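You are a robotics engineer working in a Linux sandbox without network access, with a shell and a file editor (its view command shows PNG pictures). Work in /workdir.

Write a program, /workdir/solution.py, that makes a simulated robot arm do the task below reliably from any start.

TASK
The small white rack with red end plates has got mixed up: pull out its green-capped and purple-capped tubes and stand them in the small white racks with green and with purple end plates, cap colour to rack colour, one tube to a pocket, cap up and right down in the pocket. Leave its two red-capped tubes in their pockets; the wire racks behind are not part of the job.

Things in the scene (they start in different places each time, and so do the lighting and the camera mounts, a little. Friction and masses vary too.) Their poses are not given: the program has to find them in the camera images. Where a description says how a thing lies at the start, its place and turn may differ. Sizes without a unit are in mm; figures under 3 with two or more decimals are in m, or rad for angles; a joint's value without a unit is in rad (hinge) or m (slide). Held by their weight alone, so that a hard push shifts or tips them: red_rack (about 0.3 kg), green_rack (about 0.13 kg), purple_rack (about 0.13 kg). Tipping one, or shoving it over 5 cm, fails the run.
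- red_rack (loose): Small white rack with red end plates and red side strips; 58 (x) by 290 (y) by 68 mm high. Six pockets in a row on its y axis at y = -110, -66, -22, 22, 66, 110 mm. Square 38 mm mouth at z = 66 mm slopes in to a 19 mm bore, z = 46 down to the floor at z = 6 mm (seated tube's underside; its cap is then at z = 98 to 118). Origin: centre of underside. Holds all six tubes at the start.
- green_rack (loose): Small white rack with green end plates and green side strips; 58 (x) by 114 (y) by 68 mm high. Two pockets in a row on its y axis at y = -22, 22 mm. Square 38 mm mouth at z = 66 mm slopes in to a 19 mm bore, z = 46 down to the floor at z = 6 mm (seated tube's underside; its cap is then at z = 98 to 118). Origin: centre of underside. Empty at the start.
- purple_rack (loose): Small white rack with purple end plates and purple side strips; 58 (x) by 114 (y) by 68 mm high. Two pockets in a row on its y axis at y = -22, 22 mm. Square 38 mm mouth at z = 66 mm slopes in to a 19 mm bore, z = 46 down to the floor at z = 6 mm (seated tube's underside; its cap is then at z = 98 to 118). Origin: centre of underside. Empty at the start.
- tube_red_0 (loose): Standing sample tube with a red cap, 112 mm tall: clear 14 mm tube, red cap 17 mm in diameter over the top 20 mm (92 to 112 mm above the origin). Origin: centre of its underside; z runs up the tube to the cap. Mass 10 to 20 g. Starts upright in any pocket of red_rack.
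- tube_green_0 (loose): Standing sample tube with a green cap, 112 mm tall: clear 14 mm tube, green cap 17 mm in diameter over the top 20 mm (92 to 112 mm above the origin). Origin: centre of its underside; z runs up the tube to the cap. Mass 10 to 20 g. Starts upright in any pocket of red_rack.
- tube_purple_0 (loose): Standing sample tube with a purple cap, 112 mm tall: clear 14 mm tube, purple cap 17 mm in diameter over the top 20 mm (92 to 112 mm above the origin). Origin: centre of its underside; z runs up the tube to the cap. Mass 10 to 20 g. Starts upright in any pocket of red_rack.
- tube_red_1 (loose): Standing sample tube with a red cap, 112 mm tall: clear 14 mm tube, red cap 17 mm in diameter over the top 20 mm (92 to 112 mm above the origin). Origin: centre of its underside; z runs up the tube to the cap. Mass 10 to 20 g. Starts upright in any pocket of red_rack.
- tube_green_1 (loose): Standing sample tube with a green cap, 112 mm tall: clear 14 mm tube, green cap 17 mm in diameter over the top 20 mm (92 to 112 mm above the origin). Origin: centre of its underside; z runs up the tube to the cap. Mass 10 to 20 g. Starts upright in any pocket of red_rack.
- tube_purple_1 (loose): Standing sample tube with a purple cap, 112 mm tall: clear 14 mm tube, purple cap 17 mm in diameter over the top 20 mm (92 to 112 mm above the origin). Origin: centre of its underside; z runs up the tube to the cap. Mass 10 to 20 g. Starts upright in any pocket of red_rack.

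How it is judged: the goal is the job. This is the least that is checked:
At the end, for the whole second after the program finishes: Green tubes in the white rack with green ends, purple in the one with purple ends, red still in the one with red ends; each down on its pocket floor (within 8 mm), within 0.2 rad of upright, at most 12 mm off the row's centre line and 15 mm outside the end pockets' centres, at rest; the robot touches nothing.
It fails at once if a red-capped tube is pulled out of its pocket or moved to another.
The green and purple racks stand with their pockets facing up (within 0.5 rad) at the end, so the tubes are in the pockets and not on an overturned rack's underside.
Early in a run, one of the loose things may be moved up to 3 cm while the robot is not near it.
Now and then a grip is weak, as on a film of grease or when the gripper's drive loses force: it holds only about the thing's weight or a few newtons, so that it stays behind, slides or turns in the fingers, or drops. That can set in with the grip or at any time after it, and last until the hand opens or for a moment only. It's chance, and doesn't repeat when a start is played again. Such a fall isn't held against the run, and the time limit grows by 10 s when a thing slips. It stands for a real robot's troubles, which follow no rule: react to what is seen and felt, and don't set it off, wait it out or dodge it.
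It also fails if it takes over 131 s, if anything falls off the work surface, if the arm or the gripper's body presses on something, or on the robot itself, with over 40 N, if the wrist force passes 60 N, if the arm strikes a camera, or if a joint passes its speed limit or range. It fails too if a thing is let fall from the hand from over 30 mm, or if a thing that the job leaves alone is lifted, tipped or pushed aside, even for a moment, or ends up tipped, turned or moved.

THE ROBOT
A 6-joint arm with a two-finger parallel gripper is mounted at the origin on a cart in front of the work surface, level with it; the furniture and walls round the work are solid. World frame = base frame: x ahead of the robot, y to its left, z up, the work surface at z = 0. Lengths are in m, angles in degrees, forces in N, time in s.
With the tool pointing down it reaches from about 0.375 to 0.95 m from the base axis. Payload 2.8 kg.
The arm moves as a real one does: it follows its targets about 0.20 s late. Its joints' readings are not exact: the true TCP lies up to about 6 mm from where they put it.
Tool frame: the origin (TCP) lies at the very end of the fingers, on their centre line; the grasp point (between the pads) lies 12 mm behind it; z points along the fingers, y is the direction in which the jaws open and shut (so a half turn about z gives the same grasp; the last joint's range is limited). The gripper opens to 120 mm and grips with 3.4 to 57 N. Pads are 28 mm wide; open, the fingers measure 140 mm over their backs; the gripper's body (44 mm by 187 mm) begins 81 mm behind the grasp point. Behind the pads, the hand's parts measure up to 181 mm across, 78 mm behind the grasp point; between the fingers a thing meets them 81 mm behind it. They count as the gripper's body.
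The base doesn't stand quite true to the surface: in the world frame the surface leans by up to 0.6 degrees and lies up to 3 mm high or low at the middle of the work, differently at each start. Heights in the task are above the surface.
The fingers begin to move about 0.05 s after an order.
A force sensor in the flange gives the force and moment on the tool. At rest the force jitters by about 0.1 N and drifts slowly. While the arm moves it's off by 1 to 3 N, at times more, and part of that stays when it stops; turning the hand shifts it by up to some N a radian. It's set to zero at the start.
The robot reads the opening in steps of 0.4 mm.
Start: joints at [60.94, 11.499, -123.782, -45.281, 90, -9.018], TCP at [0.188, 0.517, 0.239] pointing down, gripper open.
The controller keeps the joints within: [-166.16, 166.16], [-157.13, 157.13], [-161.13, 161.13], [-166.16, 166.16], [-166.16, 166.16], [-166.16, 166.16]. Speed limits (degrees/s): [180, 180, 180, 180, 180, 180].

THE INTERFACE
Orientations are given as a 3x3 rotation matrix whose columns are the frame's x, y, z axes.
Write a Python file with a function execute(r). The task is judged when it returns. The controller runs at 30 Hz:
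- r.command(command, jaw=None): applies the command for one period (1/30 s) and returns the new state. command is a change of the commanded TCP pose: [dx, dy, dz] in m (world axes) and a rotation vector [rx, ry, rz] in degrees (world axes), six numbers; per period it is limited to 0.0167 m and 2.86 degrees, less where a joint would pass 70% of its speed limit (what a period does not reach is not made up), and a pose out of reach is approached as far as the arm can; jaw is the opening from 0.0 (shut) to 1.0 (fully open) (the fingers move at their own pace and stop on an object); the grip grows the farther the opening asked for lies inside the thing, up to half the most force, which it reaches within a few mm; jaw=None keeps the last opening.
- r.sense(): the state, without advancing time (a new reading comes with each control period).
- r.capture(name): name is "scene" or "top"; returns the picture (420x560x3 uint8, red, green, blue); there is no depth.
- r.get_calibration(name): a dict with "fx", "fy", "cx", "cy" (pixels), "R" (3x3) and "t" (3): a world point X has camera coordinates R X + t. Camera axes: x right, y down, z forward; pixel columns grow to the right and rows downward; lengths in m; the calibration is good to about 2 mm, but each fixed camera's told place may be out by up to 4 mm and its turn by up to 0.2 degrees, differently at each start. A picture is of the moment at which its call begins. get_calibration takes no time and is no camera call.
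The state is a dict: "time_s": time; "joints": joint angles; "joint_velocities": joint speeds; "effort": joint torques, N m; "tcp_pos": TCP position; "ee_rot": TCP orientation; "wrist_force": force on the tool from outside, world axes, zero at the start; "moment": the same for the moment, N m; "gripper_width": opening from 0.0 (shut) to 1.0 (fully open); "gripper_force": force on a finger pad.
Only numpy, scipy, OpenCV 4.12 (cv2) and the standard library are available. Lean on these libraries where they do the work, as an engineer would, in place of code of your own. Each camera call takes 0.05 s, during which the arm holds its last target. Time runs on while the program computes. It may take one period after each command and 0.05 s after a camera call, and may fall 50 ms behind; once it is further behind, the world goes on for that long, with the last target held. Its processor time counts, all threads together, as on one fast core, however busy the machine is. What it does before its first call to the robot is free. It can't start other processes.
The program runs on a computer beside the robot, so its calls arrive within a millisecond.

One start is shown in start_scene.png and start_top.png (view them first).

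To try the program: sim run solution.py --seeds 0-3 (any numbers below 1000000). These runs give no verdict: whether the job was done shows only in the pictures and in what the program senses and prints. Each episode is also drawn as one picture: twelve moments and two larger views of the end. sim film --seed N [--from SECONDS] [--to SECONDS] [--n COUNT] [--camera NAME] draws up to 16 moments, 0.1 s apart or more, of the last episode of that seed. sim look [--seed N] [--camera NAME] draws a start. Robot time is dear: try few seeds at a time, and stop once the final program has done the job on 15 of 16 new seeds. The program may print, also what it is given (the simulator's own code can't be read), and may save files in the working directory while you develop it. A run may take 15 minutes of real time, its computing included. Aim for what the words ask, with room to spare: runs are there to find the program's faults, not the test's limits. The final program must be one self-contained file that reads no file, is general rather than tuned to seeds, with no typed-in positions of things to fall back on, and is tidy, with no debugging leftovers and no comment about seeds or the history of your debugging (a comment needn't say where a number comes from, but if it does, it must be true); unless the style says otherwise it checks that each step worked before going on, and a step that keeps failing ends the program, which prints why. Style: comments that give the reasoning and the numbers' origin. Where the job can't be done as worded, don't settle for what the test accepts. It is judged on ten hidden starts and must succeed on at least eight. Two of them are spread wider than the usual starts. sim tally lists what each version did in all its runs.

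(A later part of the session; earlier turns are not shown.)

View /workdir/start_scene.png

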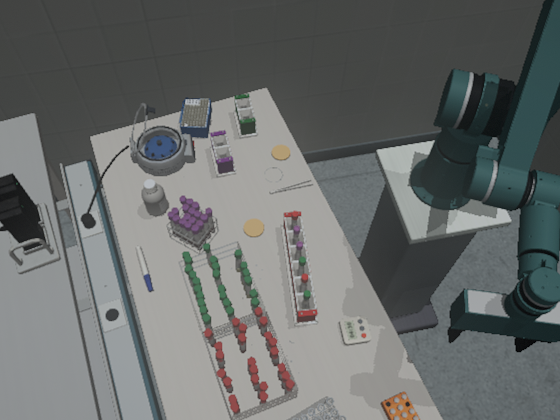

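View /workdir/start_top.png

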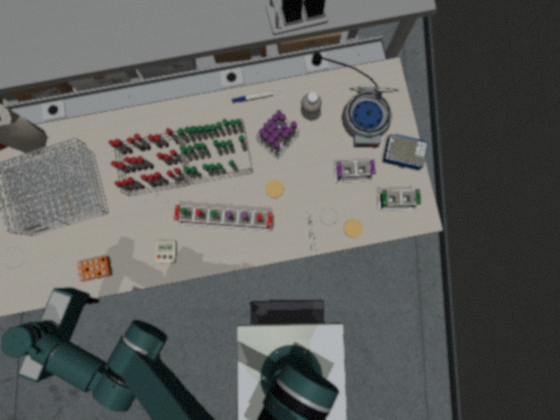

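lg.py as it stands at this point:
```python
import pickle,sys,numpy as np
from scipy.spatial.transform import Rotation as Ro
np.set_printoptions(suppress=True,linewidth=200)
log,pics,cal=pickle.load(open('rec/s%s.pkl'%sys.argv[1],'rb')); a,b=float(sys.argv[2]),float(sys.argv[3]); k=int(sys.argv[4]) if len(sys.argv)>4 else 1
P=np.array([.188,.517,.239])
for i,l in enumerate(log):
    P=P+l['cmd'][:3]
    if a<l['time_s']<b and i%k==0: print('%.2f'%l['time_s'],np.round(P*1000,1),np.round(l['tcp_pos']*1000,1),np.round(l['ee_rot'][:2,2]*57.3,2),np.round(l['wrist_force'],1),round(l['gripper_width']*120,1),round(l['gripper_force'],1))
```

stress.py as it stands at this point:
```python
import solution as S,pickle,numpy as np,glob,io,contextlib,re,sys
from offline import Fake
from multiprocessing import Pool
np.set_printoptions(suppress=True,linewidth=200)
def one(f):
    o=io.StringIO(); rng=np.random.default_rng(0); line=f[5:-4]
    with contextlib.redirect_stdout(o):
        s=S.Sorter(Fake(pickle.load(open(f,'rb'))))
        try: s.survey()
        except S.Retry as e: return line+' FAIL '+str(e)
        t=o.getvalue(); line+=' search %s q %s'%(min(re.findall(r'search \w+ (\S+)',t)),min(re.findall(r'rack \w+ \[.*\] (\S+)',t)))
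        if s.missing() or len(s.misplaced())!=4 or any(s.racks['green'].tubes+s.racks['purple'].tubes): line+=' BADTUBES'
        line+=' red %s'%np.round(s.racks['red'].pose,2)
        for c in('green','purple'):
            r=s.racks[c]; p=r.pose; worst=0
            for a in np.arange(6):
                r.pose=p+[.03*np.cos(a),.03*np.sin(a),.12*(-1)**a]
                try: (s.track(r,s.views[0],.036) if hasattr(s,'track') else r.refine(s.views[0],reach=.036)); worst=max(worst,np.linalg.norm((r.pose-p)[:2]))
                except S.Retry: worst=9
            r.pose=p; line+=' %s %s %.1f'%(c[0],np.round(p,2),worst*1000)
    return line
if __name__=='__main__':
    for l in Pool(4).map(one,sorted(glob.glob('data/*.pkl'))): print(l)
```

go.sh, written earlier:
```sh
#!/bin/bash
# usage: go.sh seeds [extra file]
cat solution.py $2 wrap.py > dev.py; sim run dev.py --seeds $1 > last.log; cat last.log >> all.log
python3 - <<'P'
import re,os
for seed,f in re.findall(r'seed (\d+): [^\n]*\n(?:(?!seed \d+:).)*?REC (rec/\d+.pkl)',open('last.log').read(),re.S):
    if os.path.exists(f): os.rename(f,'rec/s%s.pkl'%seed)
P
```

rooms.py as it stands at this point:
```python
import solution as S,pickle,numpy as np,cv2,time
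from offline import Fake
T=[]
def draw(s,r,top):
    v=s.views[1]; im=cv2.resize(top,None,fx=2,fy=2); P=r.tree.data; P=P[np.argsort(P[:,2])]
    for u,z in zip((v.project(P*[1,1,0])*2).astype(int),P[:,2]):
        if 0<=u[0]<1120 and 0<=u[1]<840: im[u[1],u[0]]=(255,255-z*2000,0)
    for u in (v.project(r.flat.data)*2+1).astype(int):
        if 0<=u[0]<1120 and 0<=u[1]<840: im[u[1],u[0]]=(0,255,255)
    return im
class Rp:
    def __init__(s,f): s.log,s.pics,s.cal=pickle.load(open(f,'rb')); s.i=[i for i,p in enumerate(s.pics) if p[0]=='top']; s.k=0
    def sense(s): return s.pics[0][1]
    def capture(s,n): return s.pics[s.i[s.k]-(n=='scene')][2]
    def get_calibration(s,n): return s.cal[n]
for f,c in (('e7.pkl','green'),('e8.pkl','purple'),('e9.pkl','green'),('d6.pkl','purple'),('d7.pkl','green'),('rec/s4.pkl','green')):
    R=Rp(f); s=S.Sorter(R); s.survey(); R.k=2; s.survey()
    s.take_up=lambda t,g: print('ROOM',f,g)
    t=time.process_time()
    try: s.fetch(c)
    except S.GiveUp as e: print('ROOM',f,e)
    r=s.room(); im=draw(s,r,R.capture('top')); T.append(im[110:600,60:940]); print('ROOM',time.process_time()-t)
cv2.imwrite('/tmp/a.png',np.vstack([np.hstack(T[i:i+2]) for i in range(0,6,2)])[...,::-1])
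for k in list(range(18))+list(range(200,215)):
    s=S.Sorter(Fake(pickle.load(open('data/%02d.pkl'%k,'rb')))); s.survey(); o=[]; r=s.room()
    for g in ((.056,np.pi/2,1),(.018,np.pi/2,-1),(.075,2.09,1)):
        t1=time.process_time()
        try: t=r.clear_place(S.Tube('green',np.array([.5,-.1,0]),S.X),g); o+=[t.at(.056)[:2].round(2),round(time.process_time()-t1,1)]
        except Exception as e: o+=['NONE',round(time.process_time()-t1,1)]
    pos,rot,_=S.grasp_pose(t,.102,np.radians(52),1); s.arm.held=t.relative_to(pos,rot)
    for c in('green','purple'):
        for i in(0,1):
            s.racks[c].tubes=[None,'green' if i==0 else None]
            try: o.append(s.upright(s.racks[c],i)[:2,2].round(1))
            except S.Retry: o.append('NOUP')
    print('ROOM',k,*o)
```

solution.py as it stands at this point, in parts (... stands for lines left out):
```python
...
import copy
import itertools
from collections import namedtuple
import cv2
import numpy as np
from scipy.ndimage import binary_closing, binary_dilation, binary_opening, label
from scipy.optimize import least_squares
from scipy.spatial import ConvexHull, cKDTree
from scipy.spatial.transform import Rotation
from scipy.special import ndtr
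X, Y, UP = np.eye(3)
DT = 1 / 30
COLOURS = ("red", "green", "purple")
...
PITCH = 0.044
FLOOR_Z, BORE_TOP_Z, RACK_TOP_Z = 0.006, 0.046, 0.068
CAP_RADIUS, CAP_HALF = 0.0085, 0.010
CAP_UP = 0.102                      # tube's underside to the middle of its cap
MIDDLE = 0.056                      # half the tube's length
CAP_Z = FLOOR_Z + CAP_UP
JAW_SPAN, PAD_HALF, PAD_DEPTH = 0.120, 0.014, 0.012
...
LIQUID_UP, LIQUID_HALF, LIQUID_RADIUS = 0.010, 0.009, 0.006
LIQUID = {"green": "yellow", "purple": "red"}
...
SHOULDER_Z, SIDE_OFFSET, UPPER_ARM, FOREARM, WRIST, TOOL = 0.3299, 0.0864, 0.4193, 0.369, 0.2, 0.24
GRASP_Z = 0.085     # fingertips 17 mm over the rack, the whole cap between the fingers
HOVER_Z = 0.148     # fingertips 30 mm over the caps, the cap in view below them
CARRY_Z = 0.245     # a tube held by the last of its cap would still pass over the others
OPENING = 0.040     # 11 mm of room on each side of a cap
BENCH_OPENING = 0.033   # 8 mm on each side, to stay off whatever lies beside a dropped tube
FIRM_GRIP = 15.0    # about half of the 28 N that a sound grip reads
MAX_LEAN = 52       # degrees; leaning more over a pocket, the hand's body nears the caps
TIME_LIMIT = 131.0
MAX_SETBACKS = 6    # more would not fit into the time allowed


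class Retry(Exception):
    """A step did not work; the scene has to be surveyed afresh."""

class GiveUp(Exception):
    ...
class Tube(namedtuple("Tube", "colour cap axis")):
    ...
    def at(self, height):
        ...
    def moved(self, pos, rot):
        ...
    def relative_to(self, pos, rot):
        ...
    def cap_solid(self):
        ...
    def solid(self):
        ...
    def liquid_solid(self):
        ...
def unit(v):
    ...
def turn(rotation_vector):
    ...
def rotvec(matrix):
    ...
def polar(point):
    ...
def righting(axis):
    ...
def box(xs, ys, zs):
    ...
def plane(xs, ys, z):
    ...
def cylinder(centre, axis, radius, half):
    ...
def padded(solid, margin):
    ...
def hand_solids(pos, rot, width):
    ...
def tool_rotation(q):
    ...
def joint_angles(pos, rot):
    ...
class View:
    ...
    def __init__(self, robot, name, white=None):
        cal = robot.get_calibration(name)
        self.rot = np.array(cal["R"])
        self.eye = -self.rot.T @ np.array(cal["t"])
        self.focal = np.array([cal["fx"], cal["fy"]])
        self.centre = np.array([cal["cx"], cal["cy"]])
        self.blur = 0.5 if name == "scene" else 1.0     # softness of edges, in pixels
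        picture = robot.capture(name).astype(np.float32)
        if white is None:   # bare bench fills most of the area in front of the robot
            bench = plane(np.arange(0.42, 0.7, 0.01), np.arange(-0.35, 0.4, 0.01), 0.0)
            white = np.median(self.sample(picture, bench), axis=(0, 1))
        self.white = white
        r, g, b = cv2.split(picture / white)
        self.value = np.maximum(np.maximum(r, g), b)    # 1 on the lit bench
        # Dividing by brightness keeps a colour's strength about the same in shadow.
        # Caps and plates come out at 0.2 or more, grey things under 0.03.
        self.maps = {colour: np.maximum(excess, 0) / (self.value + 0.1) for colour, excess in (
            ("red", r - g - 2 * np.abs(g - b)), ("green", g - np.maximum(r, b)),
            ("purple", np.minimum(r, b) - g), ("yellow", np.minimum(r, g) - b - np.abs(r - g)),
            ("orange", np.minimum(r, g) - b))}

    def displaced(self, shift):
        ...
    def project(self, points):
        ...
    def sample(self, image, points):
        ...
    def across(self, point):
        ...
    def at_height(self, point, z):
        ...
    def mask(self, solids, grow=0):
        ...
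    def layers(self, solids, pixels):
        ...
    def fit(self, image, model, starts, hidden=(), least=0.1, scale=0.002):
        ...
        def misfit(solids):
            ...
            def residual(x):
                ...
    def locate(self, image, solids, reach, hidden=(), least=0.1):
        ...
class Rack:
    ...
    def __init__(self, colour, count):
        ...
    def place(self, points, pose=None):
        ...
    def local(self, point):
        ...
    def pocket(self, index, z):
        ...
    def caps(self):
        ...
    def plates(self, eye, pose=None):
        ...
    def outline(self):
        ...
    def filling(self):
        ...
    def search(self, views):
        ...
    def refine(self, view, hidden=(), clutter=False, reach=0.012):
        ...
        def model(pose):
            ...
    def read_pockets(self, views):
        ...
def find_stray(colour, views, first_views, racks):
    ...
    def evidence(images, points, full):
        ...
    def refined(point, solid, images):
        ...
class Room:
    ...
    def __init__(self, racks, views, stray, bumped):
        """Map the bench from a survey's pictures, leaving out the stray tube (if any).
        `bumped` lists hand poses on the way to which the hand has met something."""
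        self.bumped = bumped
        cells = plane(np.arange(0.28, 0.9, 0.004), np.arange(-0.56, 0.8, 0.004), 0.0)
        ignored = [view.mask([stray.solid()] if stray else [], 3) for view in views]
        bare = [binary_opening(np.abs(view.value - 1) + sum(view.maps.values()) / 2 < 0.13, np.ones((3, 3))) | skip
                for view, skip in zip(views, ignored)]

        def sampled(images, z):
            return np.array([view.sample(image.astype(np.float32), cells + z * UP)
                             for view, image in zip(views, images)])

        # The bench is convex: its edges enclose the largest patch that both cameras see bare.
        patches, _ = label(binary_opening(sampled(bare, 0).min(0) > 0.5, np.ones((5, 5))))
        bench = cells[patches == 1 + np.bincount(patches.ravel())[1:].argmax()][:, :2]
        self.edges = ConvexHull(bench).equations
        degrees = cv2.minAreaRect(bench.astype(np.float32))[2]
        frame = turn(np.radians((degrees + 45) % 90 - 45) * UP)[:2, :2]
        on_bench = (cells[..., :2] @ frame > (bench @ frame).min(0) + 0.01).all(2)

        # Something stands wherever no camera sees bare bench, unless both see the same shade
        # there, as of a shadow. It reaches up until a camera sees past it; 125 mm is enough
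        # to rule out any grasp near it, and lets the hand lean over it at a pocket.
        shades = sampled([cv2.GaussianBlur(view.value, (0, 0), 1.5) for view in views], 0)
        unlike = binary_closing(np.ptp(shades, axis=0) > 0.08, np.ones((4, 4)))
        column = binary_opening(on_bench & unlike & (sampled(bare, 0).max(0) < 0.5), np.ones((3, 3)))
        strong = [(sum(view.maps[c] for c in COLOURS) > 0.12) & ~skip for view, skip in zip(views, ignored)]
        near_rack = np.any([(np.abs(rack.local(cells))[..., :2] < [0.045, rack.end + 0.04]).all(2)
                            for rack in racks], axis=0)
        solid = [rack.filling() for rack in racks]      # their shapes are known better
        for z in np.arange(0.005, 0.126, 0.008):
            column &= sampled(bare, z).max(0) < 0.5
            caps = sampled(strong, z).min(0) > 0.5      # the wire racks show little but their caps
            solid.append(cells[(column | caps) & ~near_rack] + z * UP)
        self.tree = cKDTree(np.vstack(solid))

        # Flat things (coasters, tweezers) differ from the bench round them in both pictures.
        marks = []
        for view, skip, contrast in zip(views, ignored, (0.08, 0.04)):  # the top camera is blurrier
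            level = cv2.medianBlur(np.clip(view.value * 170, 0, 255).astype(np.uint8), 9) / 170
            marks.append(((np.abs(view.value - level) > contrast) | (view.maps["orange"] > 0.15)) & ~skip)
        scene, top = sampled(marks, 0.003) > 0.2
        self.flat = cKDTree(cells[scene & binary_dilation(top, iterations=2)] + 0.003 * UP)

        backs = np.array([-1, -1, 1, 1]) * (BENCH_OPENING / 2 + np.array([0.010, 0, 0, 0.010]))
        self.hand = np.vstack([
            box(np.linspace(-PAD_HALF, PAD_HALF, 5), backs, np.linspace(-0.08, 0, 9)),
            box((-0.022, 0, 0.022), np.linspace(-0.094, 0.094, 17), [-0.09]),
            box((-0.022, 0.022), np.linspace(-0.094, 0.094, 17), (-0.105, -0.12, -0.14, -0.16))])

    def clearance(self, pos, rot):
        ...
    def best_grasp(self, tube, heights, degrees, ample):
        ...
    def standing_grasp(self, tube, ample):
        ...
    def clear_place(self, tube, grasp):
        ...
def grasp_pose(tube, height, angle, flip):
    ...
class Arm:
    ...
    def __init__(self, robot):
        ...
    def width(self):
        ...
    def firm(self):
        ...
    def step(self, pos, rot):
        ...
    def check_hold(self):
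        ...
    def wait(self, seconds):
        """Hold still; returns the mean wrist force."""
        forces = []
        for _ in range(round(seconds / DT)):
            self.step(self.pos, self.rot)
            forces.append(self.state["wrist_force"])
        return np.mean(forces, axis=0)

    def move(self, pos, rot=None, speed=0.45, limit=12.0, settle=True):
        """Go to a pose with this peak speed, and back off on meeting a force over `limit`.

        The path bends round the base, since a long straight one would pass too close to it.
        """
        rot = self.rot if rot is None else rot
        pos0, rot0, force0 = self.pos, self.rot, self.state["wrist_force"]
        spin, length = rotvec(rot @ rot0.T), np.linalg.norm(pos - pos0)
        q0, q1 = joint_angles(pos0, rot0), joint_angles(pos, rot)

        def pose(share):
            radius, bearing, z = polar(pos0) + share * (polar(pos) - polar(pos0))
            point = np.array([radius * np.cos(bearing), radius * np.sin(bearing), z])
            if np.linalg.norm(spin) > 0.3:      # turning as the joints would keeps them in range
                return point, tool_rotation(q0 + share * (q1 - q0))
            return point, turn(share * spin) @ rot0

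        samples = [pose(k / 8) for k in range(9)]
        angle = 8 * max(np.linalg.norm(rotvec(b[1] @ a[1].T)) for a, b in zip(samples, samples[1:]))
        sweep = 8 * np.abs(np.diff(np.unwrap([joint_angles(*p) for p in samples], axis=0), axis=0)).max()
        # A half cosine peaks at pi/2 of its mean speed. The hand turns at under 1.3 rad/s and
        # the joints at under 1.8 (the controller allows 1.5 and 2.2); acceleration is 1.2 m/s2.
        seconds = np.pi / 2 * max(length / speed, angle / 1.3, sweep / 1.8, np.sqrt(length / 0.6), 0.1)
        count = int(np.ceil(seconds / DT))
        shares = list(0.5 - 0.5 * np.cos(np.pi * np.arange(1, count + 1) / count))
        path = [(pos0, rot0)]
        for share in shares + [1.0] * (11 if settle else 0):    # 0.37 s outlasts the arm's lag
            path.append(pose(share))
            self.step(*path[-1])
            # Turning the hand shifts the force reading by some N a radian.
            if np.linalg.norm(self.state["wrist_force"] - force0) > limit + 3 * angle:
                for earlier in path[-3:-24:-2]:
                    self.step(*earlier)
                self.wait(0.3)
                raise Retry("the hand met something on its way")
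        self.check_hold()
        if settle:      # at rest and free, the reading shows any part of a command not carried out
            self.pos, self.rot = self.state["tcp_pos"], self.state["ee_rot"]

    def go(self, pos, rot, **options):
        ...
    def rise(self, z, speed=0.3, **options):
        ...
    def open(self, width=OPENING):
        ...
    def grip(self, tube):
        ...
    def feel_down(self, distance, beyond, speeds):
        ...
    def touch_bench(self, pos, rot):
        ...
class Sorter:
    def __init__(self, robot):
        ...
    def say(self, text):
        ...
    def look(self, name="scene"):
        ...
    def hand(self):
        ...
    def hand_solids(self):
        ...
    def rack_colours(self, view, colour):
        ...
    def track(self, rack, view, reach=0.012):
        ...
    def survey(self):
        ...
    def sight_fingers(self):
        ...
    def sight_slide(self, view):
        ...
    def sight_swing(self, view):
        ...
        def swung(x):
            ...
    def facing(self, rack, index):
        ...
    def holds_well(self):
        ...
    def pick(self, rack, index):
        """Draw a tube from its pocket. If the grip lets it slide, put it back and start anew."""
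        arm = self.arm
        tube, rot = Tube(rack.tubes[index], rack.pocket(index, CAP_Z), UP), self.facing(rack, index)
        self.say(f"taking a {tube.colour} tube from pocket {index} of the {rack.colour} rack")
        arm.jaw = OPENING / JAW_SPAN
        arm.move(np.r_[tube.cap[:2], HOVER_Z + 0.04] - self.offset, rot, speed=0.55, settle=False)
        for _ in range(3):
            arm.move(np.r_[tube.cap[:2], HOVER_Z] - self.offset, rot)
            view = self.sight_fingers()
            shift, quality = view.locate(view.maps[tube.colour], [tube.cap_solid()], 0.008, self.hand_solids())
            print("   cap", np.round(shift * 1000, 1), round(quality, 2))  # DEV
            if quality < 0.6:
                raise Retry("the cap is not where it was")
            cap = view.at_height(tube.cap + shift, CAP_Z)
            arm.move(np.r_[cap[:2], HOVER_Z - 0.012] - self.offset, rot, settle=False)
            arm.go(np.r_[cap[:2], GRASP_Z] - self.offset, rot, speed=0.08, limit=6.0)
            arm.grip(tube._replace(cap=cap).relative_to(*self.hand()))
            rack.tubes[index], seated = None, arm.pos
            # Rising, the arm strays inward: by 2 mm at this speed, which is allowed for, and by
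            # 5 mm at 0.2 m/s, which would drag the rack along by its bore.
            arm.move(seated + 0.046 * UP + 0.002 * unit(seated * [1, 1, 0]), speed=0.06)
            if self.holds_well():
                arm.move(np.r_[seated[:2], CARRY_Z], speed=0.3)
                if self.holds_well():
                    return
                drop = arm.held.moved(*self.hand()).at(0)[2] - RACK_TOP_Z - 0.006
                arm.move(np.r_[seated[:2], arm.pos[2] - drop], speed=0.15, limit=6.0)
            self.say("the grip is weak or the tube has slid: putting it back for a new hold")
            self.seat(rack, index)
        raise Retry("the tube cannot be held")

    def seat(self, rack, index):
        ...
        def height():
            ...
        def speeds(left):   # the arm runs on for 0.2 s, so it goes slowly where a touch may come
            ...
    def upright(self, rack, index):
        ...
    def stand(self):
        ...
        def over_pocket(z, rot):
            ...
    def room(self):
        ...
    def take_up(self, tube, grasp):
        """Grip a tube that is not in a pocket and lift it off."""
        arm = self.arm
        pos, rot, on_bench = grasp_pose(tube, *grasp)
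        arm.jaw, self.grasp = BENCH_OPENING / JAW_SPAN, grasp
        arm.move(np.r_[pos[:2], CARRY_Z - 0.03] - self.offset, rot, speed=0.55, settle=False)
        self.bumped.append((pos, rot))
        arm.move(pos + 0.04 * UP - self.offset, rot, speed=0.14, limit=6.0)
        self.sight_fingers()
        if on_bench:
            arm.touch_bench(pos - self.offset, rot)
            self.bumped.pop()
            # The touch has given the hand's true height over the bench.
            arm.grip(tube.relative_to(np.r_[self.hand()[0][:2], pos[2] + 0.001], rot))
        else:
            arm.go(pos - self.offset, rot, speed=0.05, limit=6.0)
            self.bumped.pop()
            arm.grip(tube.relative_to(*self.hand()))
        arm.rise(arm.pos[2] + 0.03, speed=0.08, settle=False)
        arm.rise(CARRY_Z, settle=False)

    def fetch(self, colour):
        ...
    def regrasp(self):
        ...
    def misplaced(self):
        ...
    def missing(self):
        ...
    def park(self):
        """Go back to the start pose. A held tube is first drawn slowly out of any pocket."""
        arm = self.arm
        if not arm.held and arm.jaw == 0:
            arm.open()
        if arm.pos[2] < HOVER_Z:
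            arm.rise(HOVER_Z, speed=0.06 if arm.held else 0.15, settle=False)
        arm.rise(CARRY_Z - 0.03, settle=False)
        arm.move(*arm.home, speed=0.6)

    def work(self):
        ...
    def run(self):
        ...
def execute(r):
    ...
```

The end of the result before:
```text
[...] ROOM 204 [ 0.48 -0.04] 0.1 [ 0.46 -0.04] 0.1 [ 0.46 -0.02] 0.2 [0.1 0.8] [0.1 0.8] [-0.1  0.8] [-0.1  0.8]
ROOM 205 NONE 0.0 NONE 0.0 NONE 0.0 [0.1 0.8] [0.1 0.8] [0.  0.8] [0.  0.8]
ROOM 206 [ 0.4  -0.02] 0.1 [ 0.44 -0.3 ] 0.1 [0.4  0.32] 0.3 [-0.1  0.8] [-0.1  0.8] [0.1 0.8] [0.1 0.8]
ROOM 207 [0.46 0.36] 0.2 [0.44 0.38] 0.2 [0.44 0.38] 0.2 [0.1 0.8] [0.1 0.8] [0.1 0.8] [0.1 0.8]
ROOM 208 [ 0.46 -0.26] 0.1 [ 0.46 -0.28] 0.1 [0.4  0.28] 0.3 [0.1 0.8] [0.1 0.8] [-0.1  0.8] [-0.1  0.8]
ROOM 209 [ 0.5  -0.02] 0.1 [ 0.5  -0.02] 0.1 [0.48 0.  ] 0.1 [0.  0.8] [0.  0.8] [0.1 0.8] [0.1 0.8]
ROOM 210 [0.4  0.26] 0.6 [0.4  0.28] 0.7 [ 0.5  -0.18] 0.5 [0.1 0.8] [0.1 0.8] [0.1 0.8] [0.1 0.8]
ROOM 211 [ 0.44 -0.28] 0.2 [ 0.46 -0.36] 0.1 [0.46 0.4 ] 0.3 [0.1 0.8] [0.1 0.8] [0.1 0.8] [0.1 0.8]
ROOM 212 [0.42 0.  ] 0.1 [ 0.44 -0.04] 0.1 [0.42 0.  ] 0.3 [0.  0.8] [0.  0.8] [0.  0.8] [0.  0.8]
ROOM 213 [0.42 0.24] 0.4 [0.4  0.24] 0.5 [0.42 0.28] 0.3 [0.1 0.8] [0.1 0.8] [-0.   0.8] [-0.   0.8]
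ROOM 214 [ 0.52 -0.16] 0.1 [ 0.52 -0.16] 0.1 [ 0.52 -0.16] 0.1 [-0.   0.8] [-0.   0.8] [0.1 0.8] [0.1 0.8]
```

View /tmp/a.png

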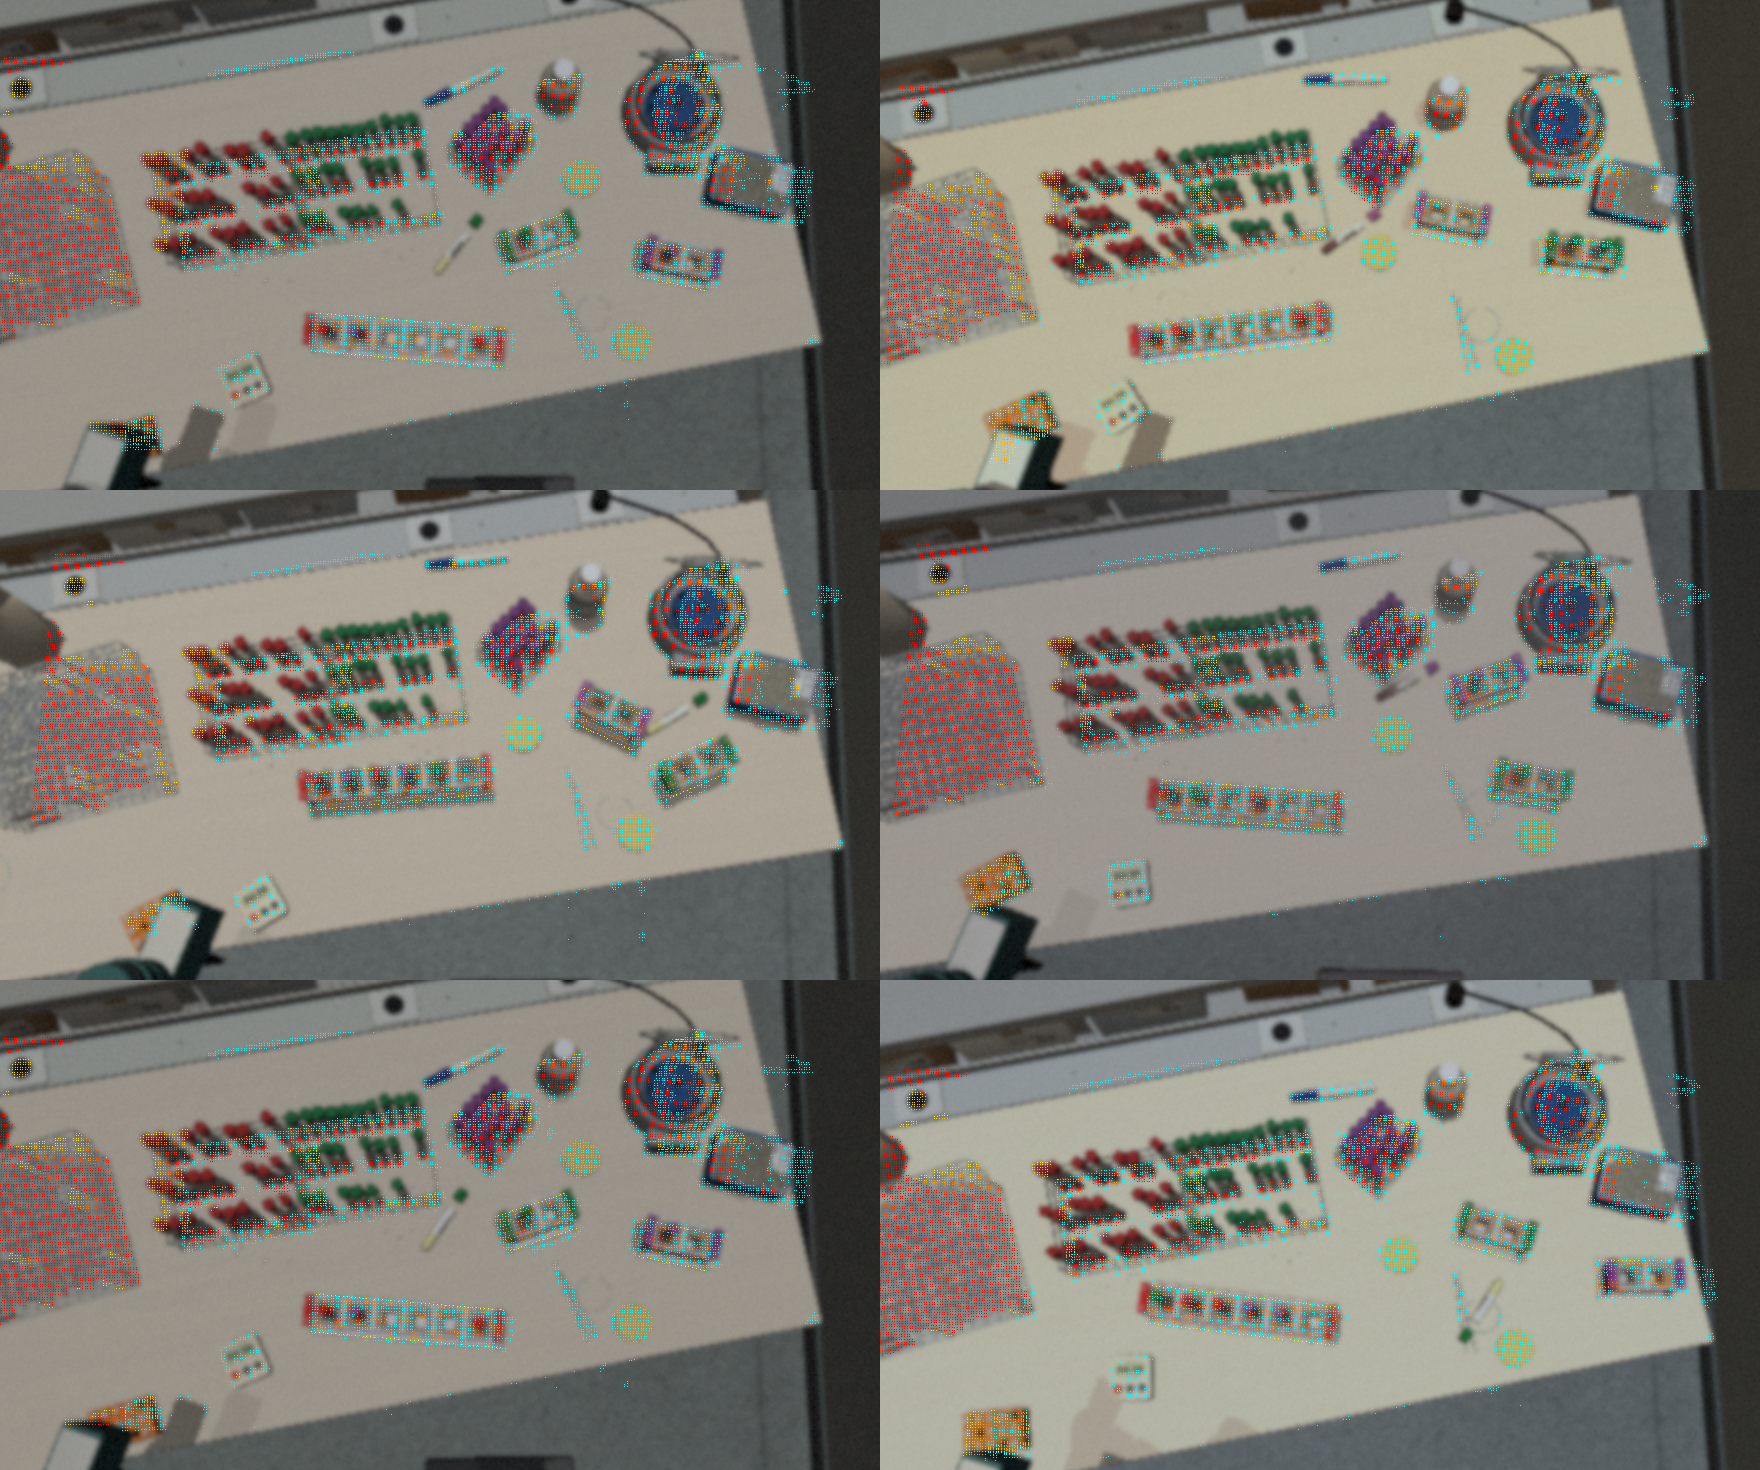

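```bash
cd /workdir; python3 lg.py 9 18.3 19.2 2; python3 - <<'E' | grep ROOM
import re
src=open('rooms.py').read().split('for f,c in')[0]; exec(src)
for f,c,g in (('e7.pkl','green',(.018,1.83,1)),('d7.pkl','green',(.018,1.57,1)),('e8.pkl','purple',(.037,1.57,1))):
    R=Rp(f); s=S.Sorter(R); s.survey(); R.k=2; s.survey(); t=s.stray=S.find_stray(c,s.views,s.first.values(),s.racks.values()); r=s.room()
    pos,rot,_=S.grasp_pose(t,*g); P=r.hand@rot.T+pos; d,i=r.tree.query(P); k=d.argmin(); print('ROOM',f,d[k],r.hand[k],r.tree.data[i[k]],r.clearance(pos,rot))
s=S.Sorter(Fake(pickle.load(open('data/205.pkl','rb')))); s.survey(); r=s.room(); print('ROOM',r.edges.round(2).tolist())
cv2.imwrite('/tmp/a.png',draw(s,r,s.robot.d['top'][0])[...,::-1])
E
```

View /workdir/pics/part_1_9.png

View /tmp/a.png

```text
18.33 [ 604.3 -142.9   86.2] [ 612.1 -175.   128.5] [  8.37 -12.42] [-1.   1.9  1.1] 32.9 0.0
18.40 [ 604.3 -142.9   75.2] [ 611.1 -174.7  114.9] [  8.25 -12.38] [-0.5  1.   0.2] 32.9 0.0
18.47 [ 604.3 -142.9   65.4] [ 609.6 -174.2  101.4] [  8.08 -12.32] [-0.2  1.1  0.5] 32.9 0.0
18.53 [ 604.3 -142.9   57.1] [ 607.9 -173.5   88.6] [  7.89 -12.24] [-1.7  1.5  0.1] 32.9 0.0
18.60 [ 604.3 -142.9   50.4] [ 607.7 -173.4   77.8] [  7.86 -12.23] [-0.4  2.  -0.4] 32.9 0.0
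18.67 [ 604.3 -142.9   45.5] [ 607.8 -173.5   68.5] [  7.88 -12.24] [-0.5  1.  -0.2] 32.9 0.0
18.73 [ 604.3 -142.9   42.5] [ 609.1 -174.3   62.7] [  8.24 -12.47] [-2.8  2.8 16.7] 32.9 7.3
18.80 [ 604.3 -142.9   50.4] [ 613.8 -176.6   62.5] [  9.08 -12.89] [-1.7  1.6 24.2] 32.9 10.7
18.87 [ 604.3 -142.9   65.4] [ 616.3 -177.9   62.2] [  9.5 -13.1] [-0.6  1.4 26.8] 32.9 11.8
18.93 [ 604.3 -142.9   86.2] [ 615.8 -177.5   62.4] [  9.42 -13.06] [-1.6  1.6 21. ] 32.9 9.3
19.00 [ 604.3 -142.9  110.8] [ 612.5 -175.8   63.5] [  8.54 -12.57] [-0.3  1.6 -1.1] 32.9 0.3
19.07 [ 604.3 -142.9  137. ] [ 608.9 -174.1   72.5] [  7.77 -12.27] [-0.8  1.3 -4.3] 32.9 0.0
19.13 [ 604.3 -142.9  149.9] [ 610.7 -175.1   93.6] [  8.   -12.38] [-0.8  1.3 -0.7] 32.9 0.0
ROOM e7.pkl 0.004384409896381497 [-0.022    0.08225 -0.09   ] [0.612 0.164 0.093] 0.004384409896381497
ROOM d7.pkl 0.003051114371217122 [-0.022    0.05875 -0.09   ] [0.612 0.16  0.093] 0.003051114371217122
ROOM e8.pkl 0.0010888900386079334 [ 0.014   0.0265 -0.02  ] [0.636 0.116 0.021] 0.0010888900386079334
ROOM [[1.0, -0.0, -0.76], [0.0, 1.0, 0.22], [-0.0, -1.0, -0.24], [0.71, -0.71, -0.7], [-1.0, 0.0, 0.74], [-0.89, 0.45, 0.76]]
```

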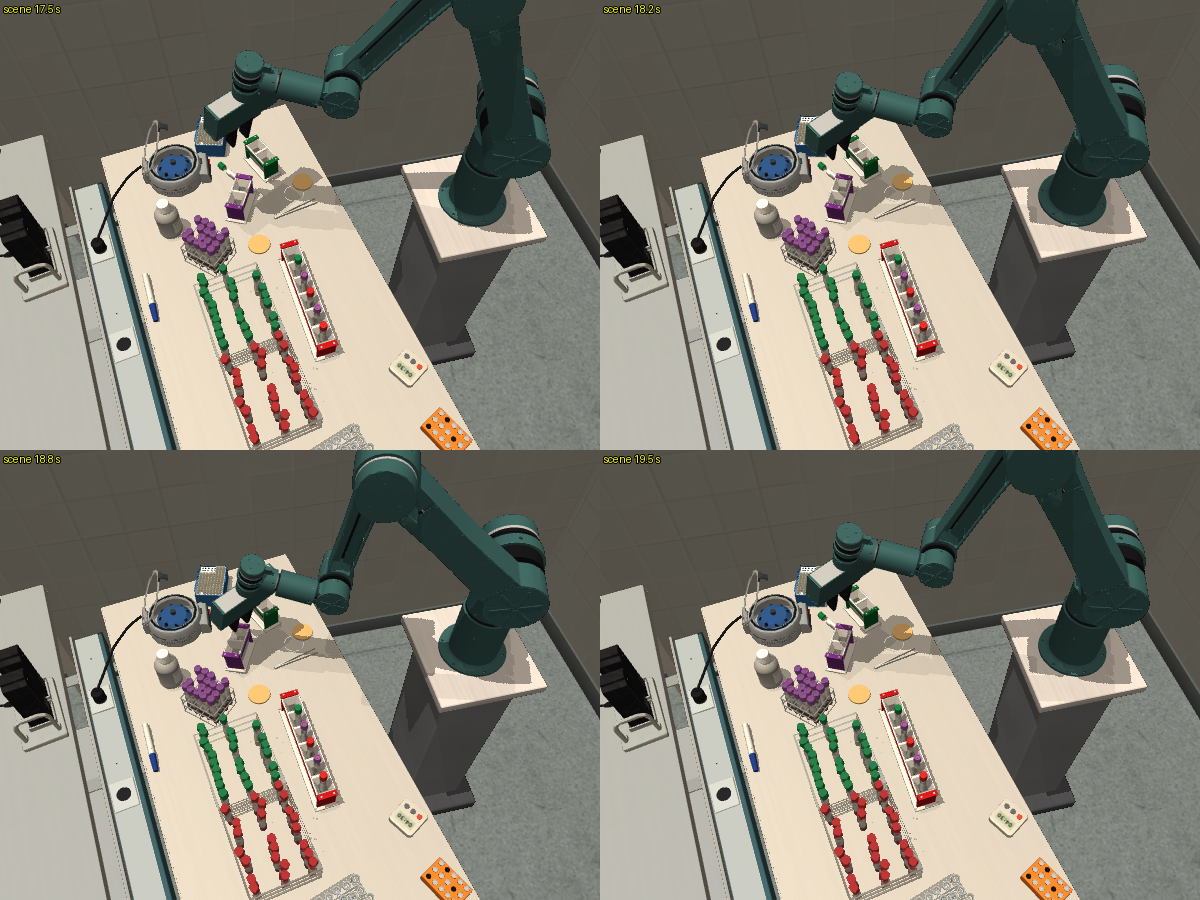

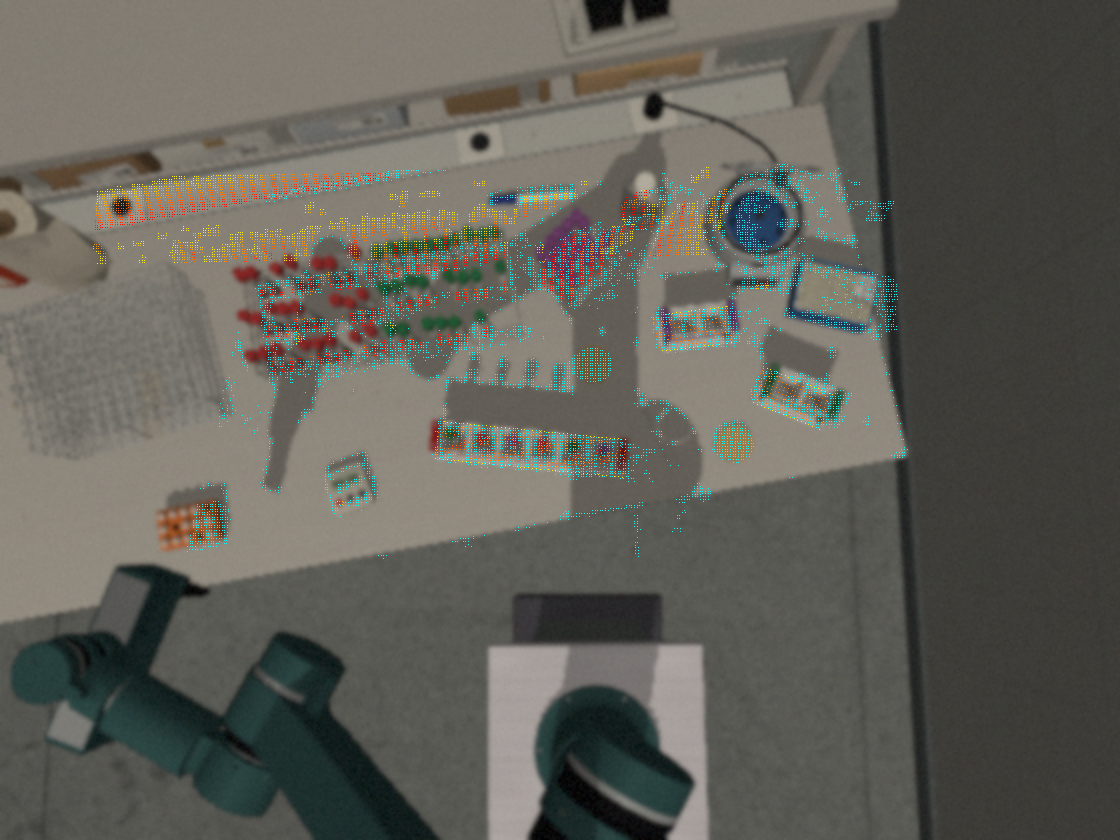

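```bash
cd /workdir; python3 - <<'E'
s=open('solution.py').read()
def rep(a,b,n=1):
    global s
    assert s.count(a)==n,(s.count(a),a); s=s.replace(a,b)
rep(", speed=0.55, settle=False)",", settle=False)",2)
rep("*arm.home, speed=0.6)","*arm.home)")
rep("speed=0.45, limit=12.0","speed=TOP_SPEED, limit=12.0")
rep("TIME_LIMIT = ","TOP_SPEED = 0.47    # the controller drops whatever is asked beyond 0.5 m/s\nTIME_LIMIT = ")
rep("spin, length = rotvec(rot @ rot0.T), np.linalg.norm(pos - pos0)","spin = rotvec(rot @ rot0.T)")
rep("""        samples = [pose(k / 8) for k in range(9)]
""","""        # The fastest eighth of the path sets the pace.
        samples = [pose(k / 8) for k in range(9)]
        length = 8 * max(np.linalg.norm(b[0] - a[0]) for a, b in zip(samples, samples[1:]))
""")
rep("""        if white is None:   # bare bench fills most of the area in front of the robot
""","""        if white is None:   # the lit bench: much of the area in front of the robot, and its bright part
""")
rep("""            white = np.median(self.sample(picture, bench), axis=(0, 1))
""","""            shades = self.sample(picture, bench).reshape(-1, 3)
            order = np.argsort(shades.sum(1))
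            white = np.median(shades[order[len(order) * 6 // 10:len(order) * 9 // 10]], axis=0)
""")
rep("enclose the largest patch that both cameras see bare.","enclose the patches over 50 cm2 that both cameras see bare.")
rep("cells[patches == 1 + np.bincount(patches.ravel())[1:].argmax()][:, :2]","cells[(patches > 0) & (np.bincount(patches.ravel())[patches] * 0.004**2 > 0.005)][:, :2]")
open('solution.py','w').write(s)
E
OMP_NUM_THREADS=1 OPENBLAS_NUM_THREADS=1 python3 stress.py | grep -E "FAIL|BAD|9000|q 0.[67]| [1-9]\.[0-9]( |$)"; python3 rooms.py | grep -E "NONE|NOUP|pkl|205"; ./go.sh 11-14 drop.py;  grep -v -E "pockets|search|  rack |fingers \[|cap \[.*\] 0.9|slide -?[0-4]\.|swing|taking a [gp]|^          " last.log
python3 - <<'E'
import pickle,numpy as np
for k in range(11,15):
    log,_,_=pickle.load(open('rec/s%d.pkl'%k,'rb')); C=np.array([l['cmd'] for l in log]); print(k,np.linalg.norm(C[:,:3],axis=1).max(),np.linalg.norm(C[:,3:],axis=1).max(),(C[:,:3].sum(0)+[.188,.517,.239]-log[-1]['tcp_pos']).round(4))
E
```

```text
06 search 0.87 q 0.79 red [ 0.48  0.23 -0.04] g [ 0.54 -0.19 -0.16] 0.0 p [ 0.67 -0.13  0.35] 0.0
ROOM e7.pkl (0.075, np.float64(1.5707963267948966), -1)
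ROOM e8.pkl (0.075, np.float64(1.8325957145940461), 1)
ROOM e9.pkl (0.056, np.float64(1.8325957145940461), 1)
ROOM d6.pkl the hand cannot get at the dropped purple tube
ROOM d7.pkl the hand cannot get at the dropped green tube
ROOM rec/s4.pkl (0.018, np.float64(1.5707963267948966), 1)
ROOM 7 [ 0.44 -0.3 ] 0.1 [ 0.44 -0.3 ] 0.2 NONE 0.7 [-0.   0.8] [-0.   0.8] [0.1 0.8] [0.1 0.8]
   rack red [ 0.4984  0.1205 -0.1266] 0.96
   rack green [ 0.5403 -0.3176  0.2056] 0.88
ROOM 205 [0.4  0.28] 0.1 [ 0.56 -0.14] 0.1 NONE 0.2 [0.1 0.8] [0.1 0.8] [0.  0.8] [0.  0.8]
seed 11: ran (109.48 s, 3.82 s of it while the program computed)
  peaks (forces smoothed over 0.04 s; joint_speed as a share of its limit): {'wrist_N': 8.7, 'joint_speed': 0.51}
  printed:
    REC rec/389899.pkl
      0.0 s: red rack ['red', 'red', 'green', 'purple', 'purple', 'green'], green rack [None, None], purple rack [None, None]
       felt 1.6 [ 0.4 -0.6  1.4] 1.7
    TEST DROP at [ 0.59906462 -0.04442162  0.24472366]
     26.3 s: the tube slipped out of the fingers
     29.8 s: red rack ['red', 'red', None, None, 'purple', 'green'], green rack [None, 'green'], purple rack [None, None]
       stray cap [ 0.493  -0.119   0.0085] 2.0
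       stray axis [-0.97  0.26  0.  ] 3.55
     29.8 s: a purple tube lies at [ 0.495 -0.119  0.009], pointing [-0.97  0.26 -0.  ]
       grasp 0.0075 (0.075, np.float64(1.5707963267948966), 1)
       felt 4.9 [-0.8  0.1  0.1] 5.1
     40.4 s: laying it down at [ 0.46  -0.426  0.008] for a hold on its cap
       felt 6.0 [ 1.1  0.7 -0. ] 7.2
       laid [ 4.  -3.3  2.6] 0.93
       felt 1.8 [0.9 0.2 0.2] 1.9
       slide -11.5 0.98
       felt None [ 0.2 -1.1  0.6] -10.4
       felt 1.4 [ 0.9 -0.4 -0.8] 1.4
       felt 3.5 [-0.4 -0.3  0.8] 3.5
    107.7 s: red rack ['red', 'red', None, None, None, None], green rack ['green', 'green'], purple rack ['purple', 'purple']
    107.7 s: all four tubes stand in the racks of their colour
seed 12: ran (119.57 s, 4.31 s of it while the program computed)
  peaks (forces smoothed over 0.04 s; joint_speed as a share of its limit): {'wrist_N': 16.77, 'joint_speed': 0.56}
  printed:
    REC rec/216125.pkl
      0.0 s: red rack ['red', 'green', 'purple', 'green', 'red', 'purple'], green rack [None, None], purple rack [None, None]
    TEST DROP at [0.4352777  0.21346243 0.24537654]
     11.9 s: the tube slipped out of the fingers
     15.7 s: red rack ['red', None, 'purple', 'green', 'red', 'purple'], green rack [None, None], purple rack [None, None]
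       stray cap [0.583  0.112  0.0085] 2.0
       stray axis [ 0.81 -0.59  0.  ] 3.1
     15.7 s: a green tube lies at [0.582 0.114 0.008], pointing [ 0.83 -0.56  0.  ]
       grasp 0.012 (0.018, np.float64(1.5707963267948966), 1)
       felt -1.0 [-0.   0.3 -0.1] 0.9
     26.4 s: laying it down at [0.5   0.094 0.008] for a hold on its cap
       felt 2.4 [ 1.2 -0.4 -0.3] 2.7
       laid [ 4.2  4.7 -3.1] 0.92
       felt 0.1 [ 0.   0.4 -0.7] 2.0
       slide -5.7 0.97
       felt 2.1 [0.2 0.3 0.7] 2.4
       felt 5.3 [ 0.4  0.7 -0.4] 5.3
       slide 21.8 0.76
       slide -23.0 0.94
       felt 3.2 [0.  0.4 0.9] 3.3
    the grip feels weak: taking a new hold
       slide 5.3 0.99
       felt 4.5 [ 1.  -0.2  1. ] 4.5
    117.7 s: red rack ['red', None, None, None, 'red', None], green rack ['green', 'green'], purple rack ['purple', 'purple']
    117.7 s: all four tubes stand in the racks of their colour
seed 13: ran (110.47 s, 4.08 s of it while the program computed)
  peaks (forces smoothed over 0.04 s; joint_speed as a share of its limit): {'wrist_N': 13.88, 'joint_speed': 0.49}
  printed:
    REC rec/572060.pkl
      0.0 s: red rack ['purple', 'red', 'green', 'red', 'purple', 'green'], green rack [None, None], purple rack [None, None]
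       slide 5.2 0.97
       slide 5.0 0.95
       felt 0.6 [-0.1 -0.4 -0.6] 0.6
       felt -0.7 [ 1.  -0.7 -0.6] 0.9
       slide 5.5 0.98
    TEST DROP at [0.4702756  0.16594999 0.24831415]
     42.6 s: the tube slipped out of the fingers
     46.6 s: red rack [None, 'red', None, 'red', None, 'green'], green rack [None, 'green'], purple rack [None, 'purple']
       stray cap [0.532  0.01   0.0085] 1.99
       stray axis [ 0.45 -0.89  0.  ] 2.94
     46.6 s: a purple tube lies at [0.532 0.01  0.008], pointing [ 0.44 -0.9   0.  ]
       grasp 0.012 (0.056, np.float64(1.5707963267948966), 1)
       felt 0.7 [-0.9 -0.1 -0. ] 3.1
     57.0 s: laying it down at [0.437 0.42  0.008] for a hold on its cap
       felt 4.9 [-0.6 -0.1  0.2] 7.7
       laid [-0.9  8.2 -2.1] 0.94
       felt -0.1 [ 0.8 -1.2 -1.2] 1.4
       felt 4.5 [ 1.   0.5 -0.8] 6.6
       slide 5.7 0.99
       felt -0.1 [ 0.9 -0.3 -0.1] 1.9
    108.7 s: red rack [None, 'red', None, 'red', None, None], green rack ['green', 'green'], purple rack ['purple', 'purple']
    108.7 s: all four tubes stand in the racks of their colour
seed 14: ran (122.04 s, 4.03 s of it while the program computed)
  peaks (forces smoothed over 0.04 s; joint_speed as a share of its limit): {'wrist_N': 13.75, 'joint_speed': 0.4}
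  printed:
    REC rec/573702.pkl
      0.0 s: red rack ['purple', 'green', 'red', 'red', 'purple', 'green'], green rack [None, None], purple rack [None, None]
    TEST DROP at [ 0.58071642 -0.05266333  0.24822208]
     10.7 s: the tube slipped out of the fingers
     14.2 s: red rack [None, 'green', 'red', 'red', 'purple', 'green'], green rack [None, None], purple rack [None, None]
       stray cap [ 0.505  -0.059   0.0085] 2.0
       stray axis [0.91 0.41 0.  ] 3.03
     14.2 s: a purple tube lies at [ 0.505 -0.059  0.009], pointing [0.91 0.42 0.  ]
       grasp 0.0055 (0.056, np.float64(1.5707963267948966), 1)
       felt -2.1 [ 0.2  0.2 -0.8] -1.6
     27.5 s: laying it down at [0.5   0.017 0.008] for a hold on its cap
       felt -0.8 [-0.1 -0.9 -0.7] 0.1
       laid [ 0.6  4.8 -3.1] 0.91
       felt -4.4 [0.1 0.5 0.8] -4.2
       felt -1.8 [-0.1 -0.6  2.2] -1.8
       slide -6.7 0.97
       felt 2.5 [ 0.2 -0.  -0.8] 2.9
       slide 5.2 0.99
       felt 4.0 [0.3 1.  0.9] 6.1
       felt 4.6 [-0.1 -0.7 -1.1] 4.8
    120.2 s: red rack [None, None, 'red', 'red', None, None], green rack ['green', 'green'], purple rack ['purple', 'purple']
    120.2 s: all four tubes stand in the racks of their colour
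seed 11 drawn, picture: /workdir/pics/film_95_11.png
seed 12 drawn, picture: /workdir/pics/film_95_12.png
seed 13 drawn, picture: /workdir/pics/film_95_13.png
seed 14 drawn, picture: /workdir/pics/film_95_14.png
4 run
11 0.015472334613312388 2.465496865193132 [-0.0009  0.0004  0.0005]
12 0.014793206028429845 2.4800544453089515 [-0.0008  0.0004  0.0005]
13 0.015533436342599675 2.4714094311263954 [-0.0009  0.0005  0.0005]
14 0.01530946703224855 2.4712585407726575 [-0.0011  0.0005  0.0005]
```

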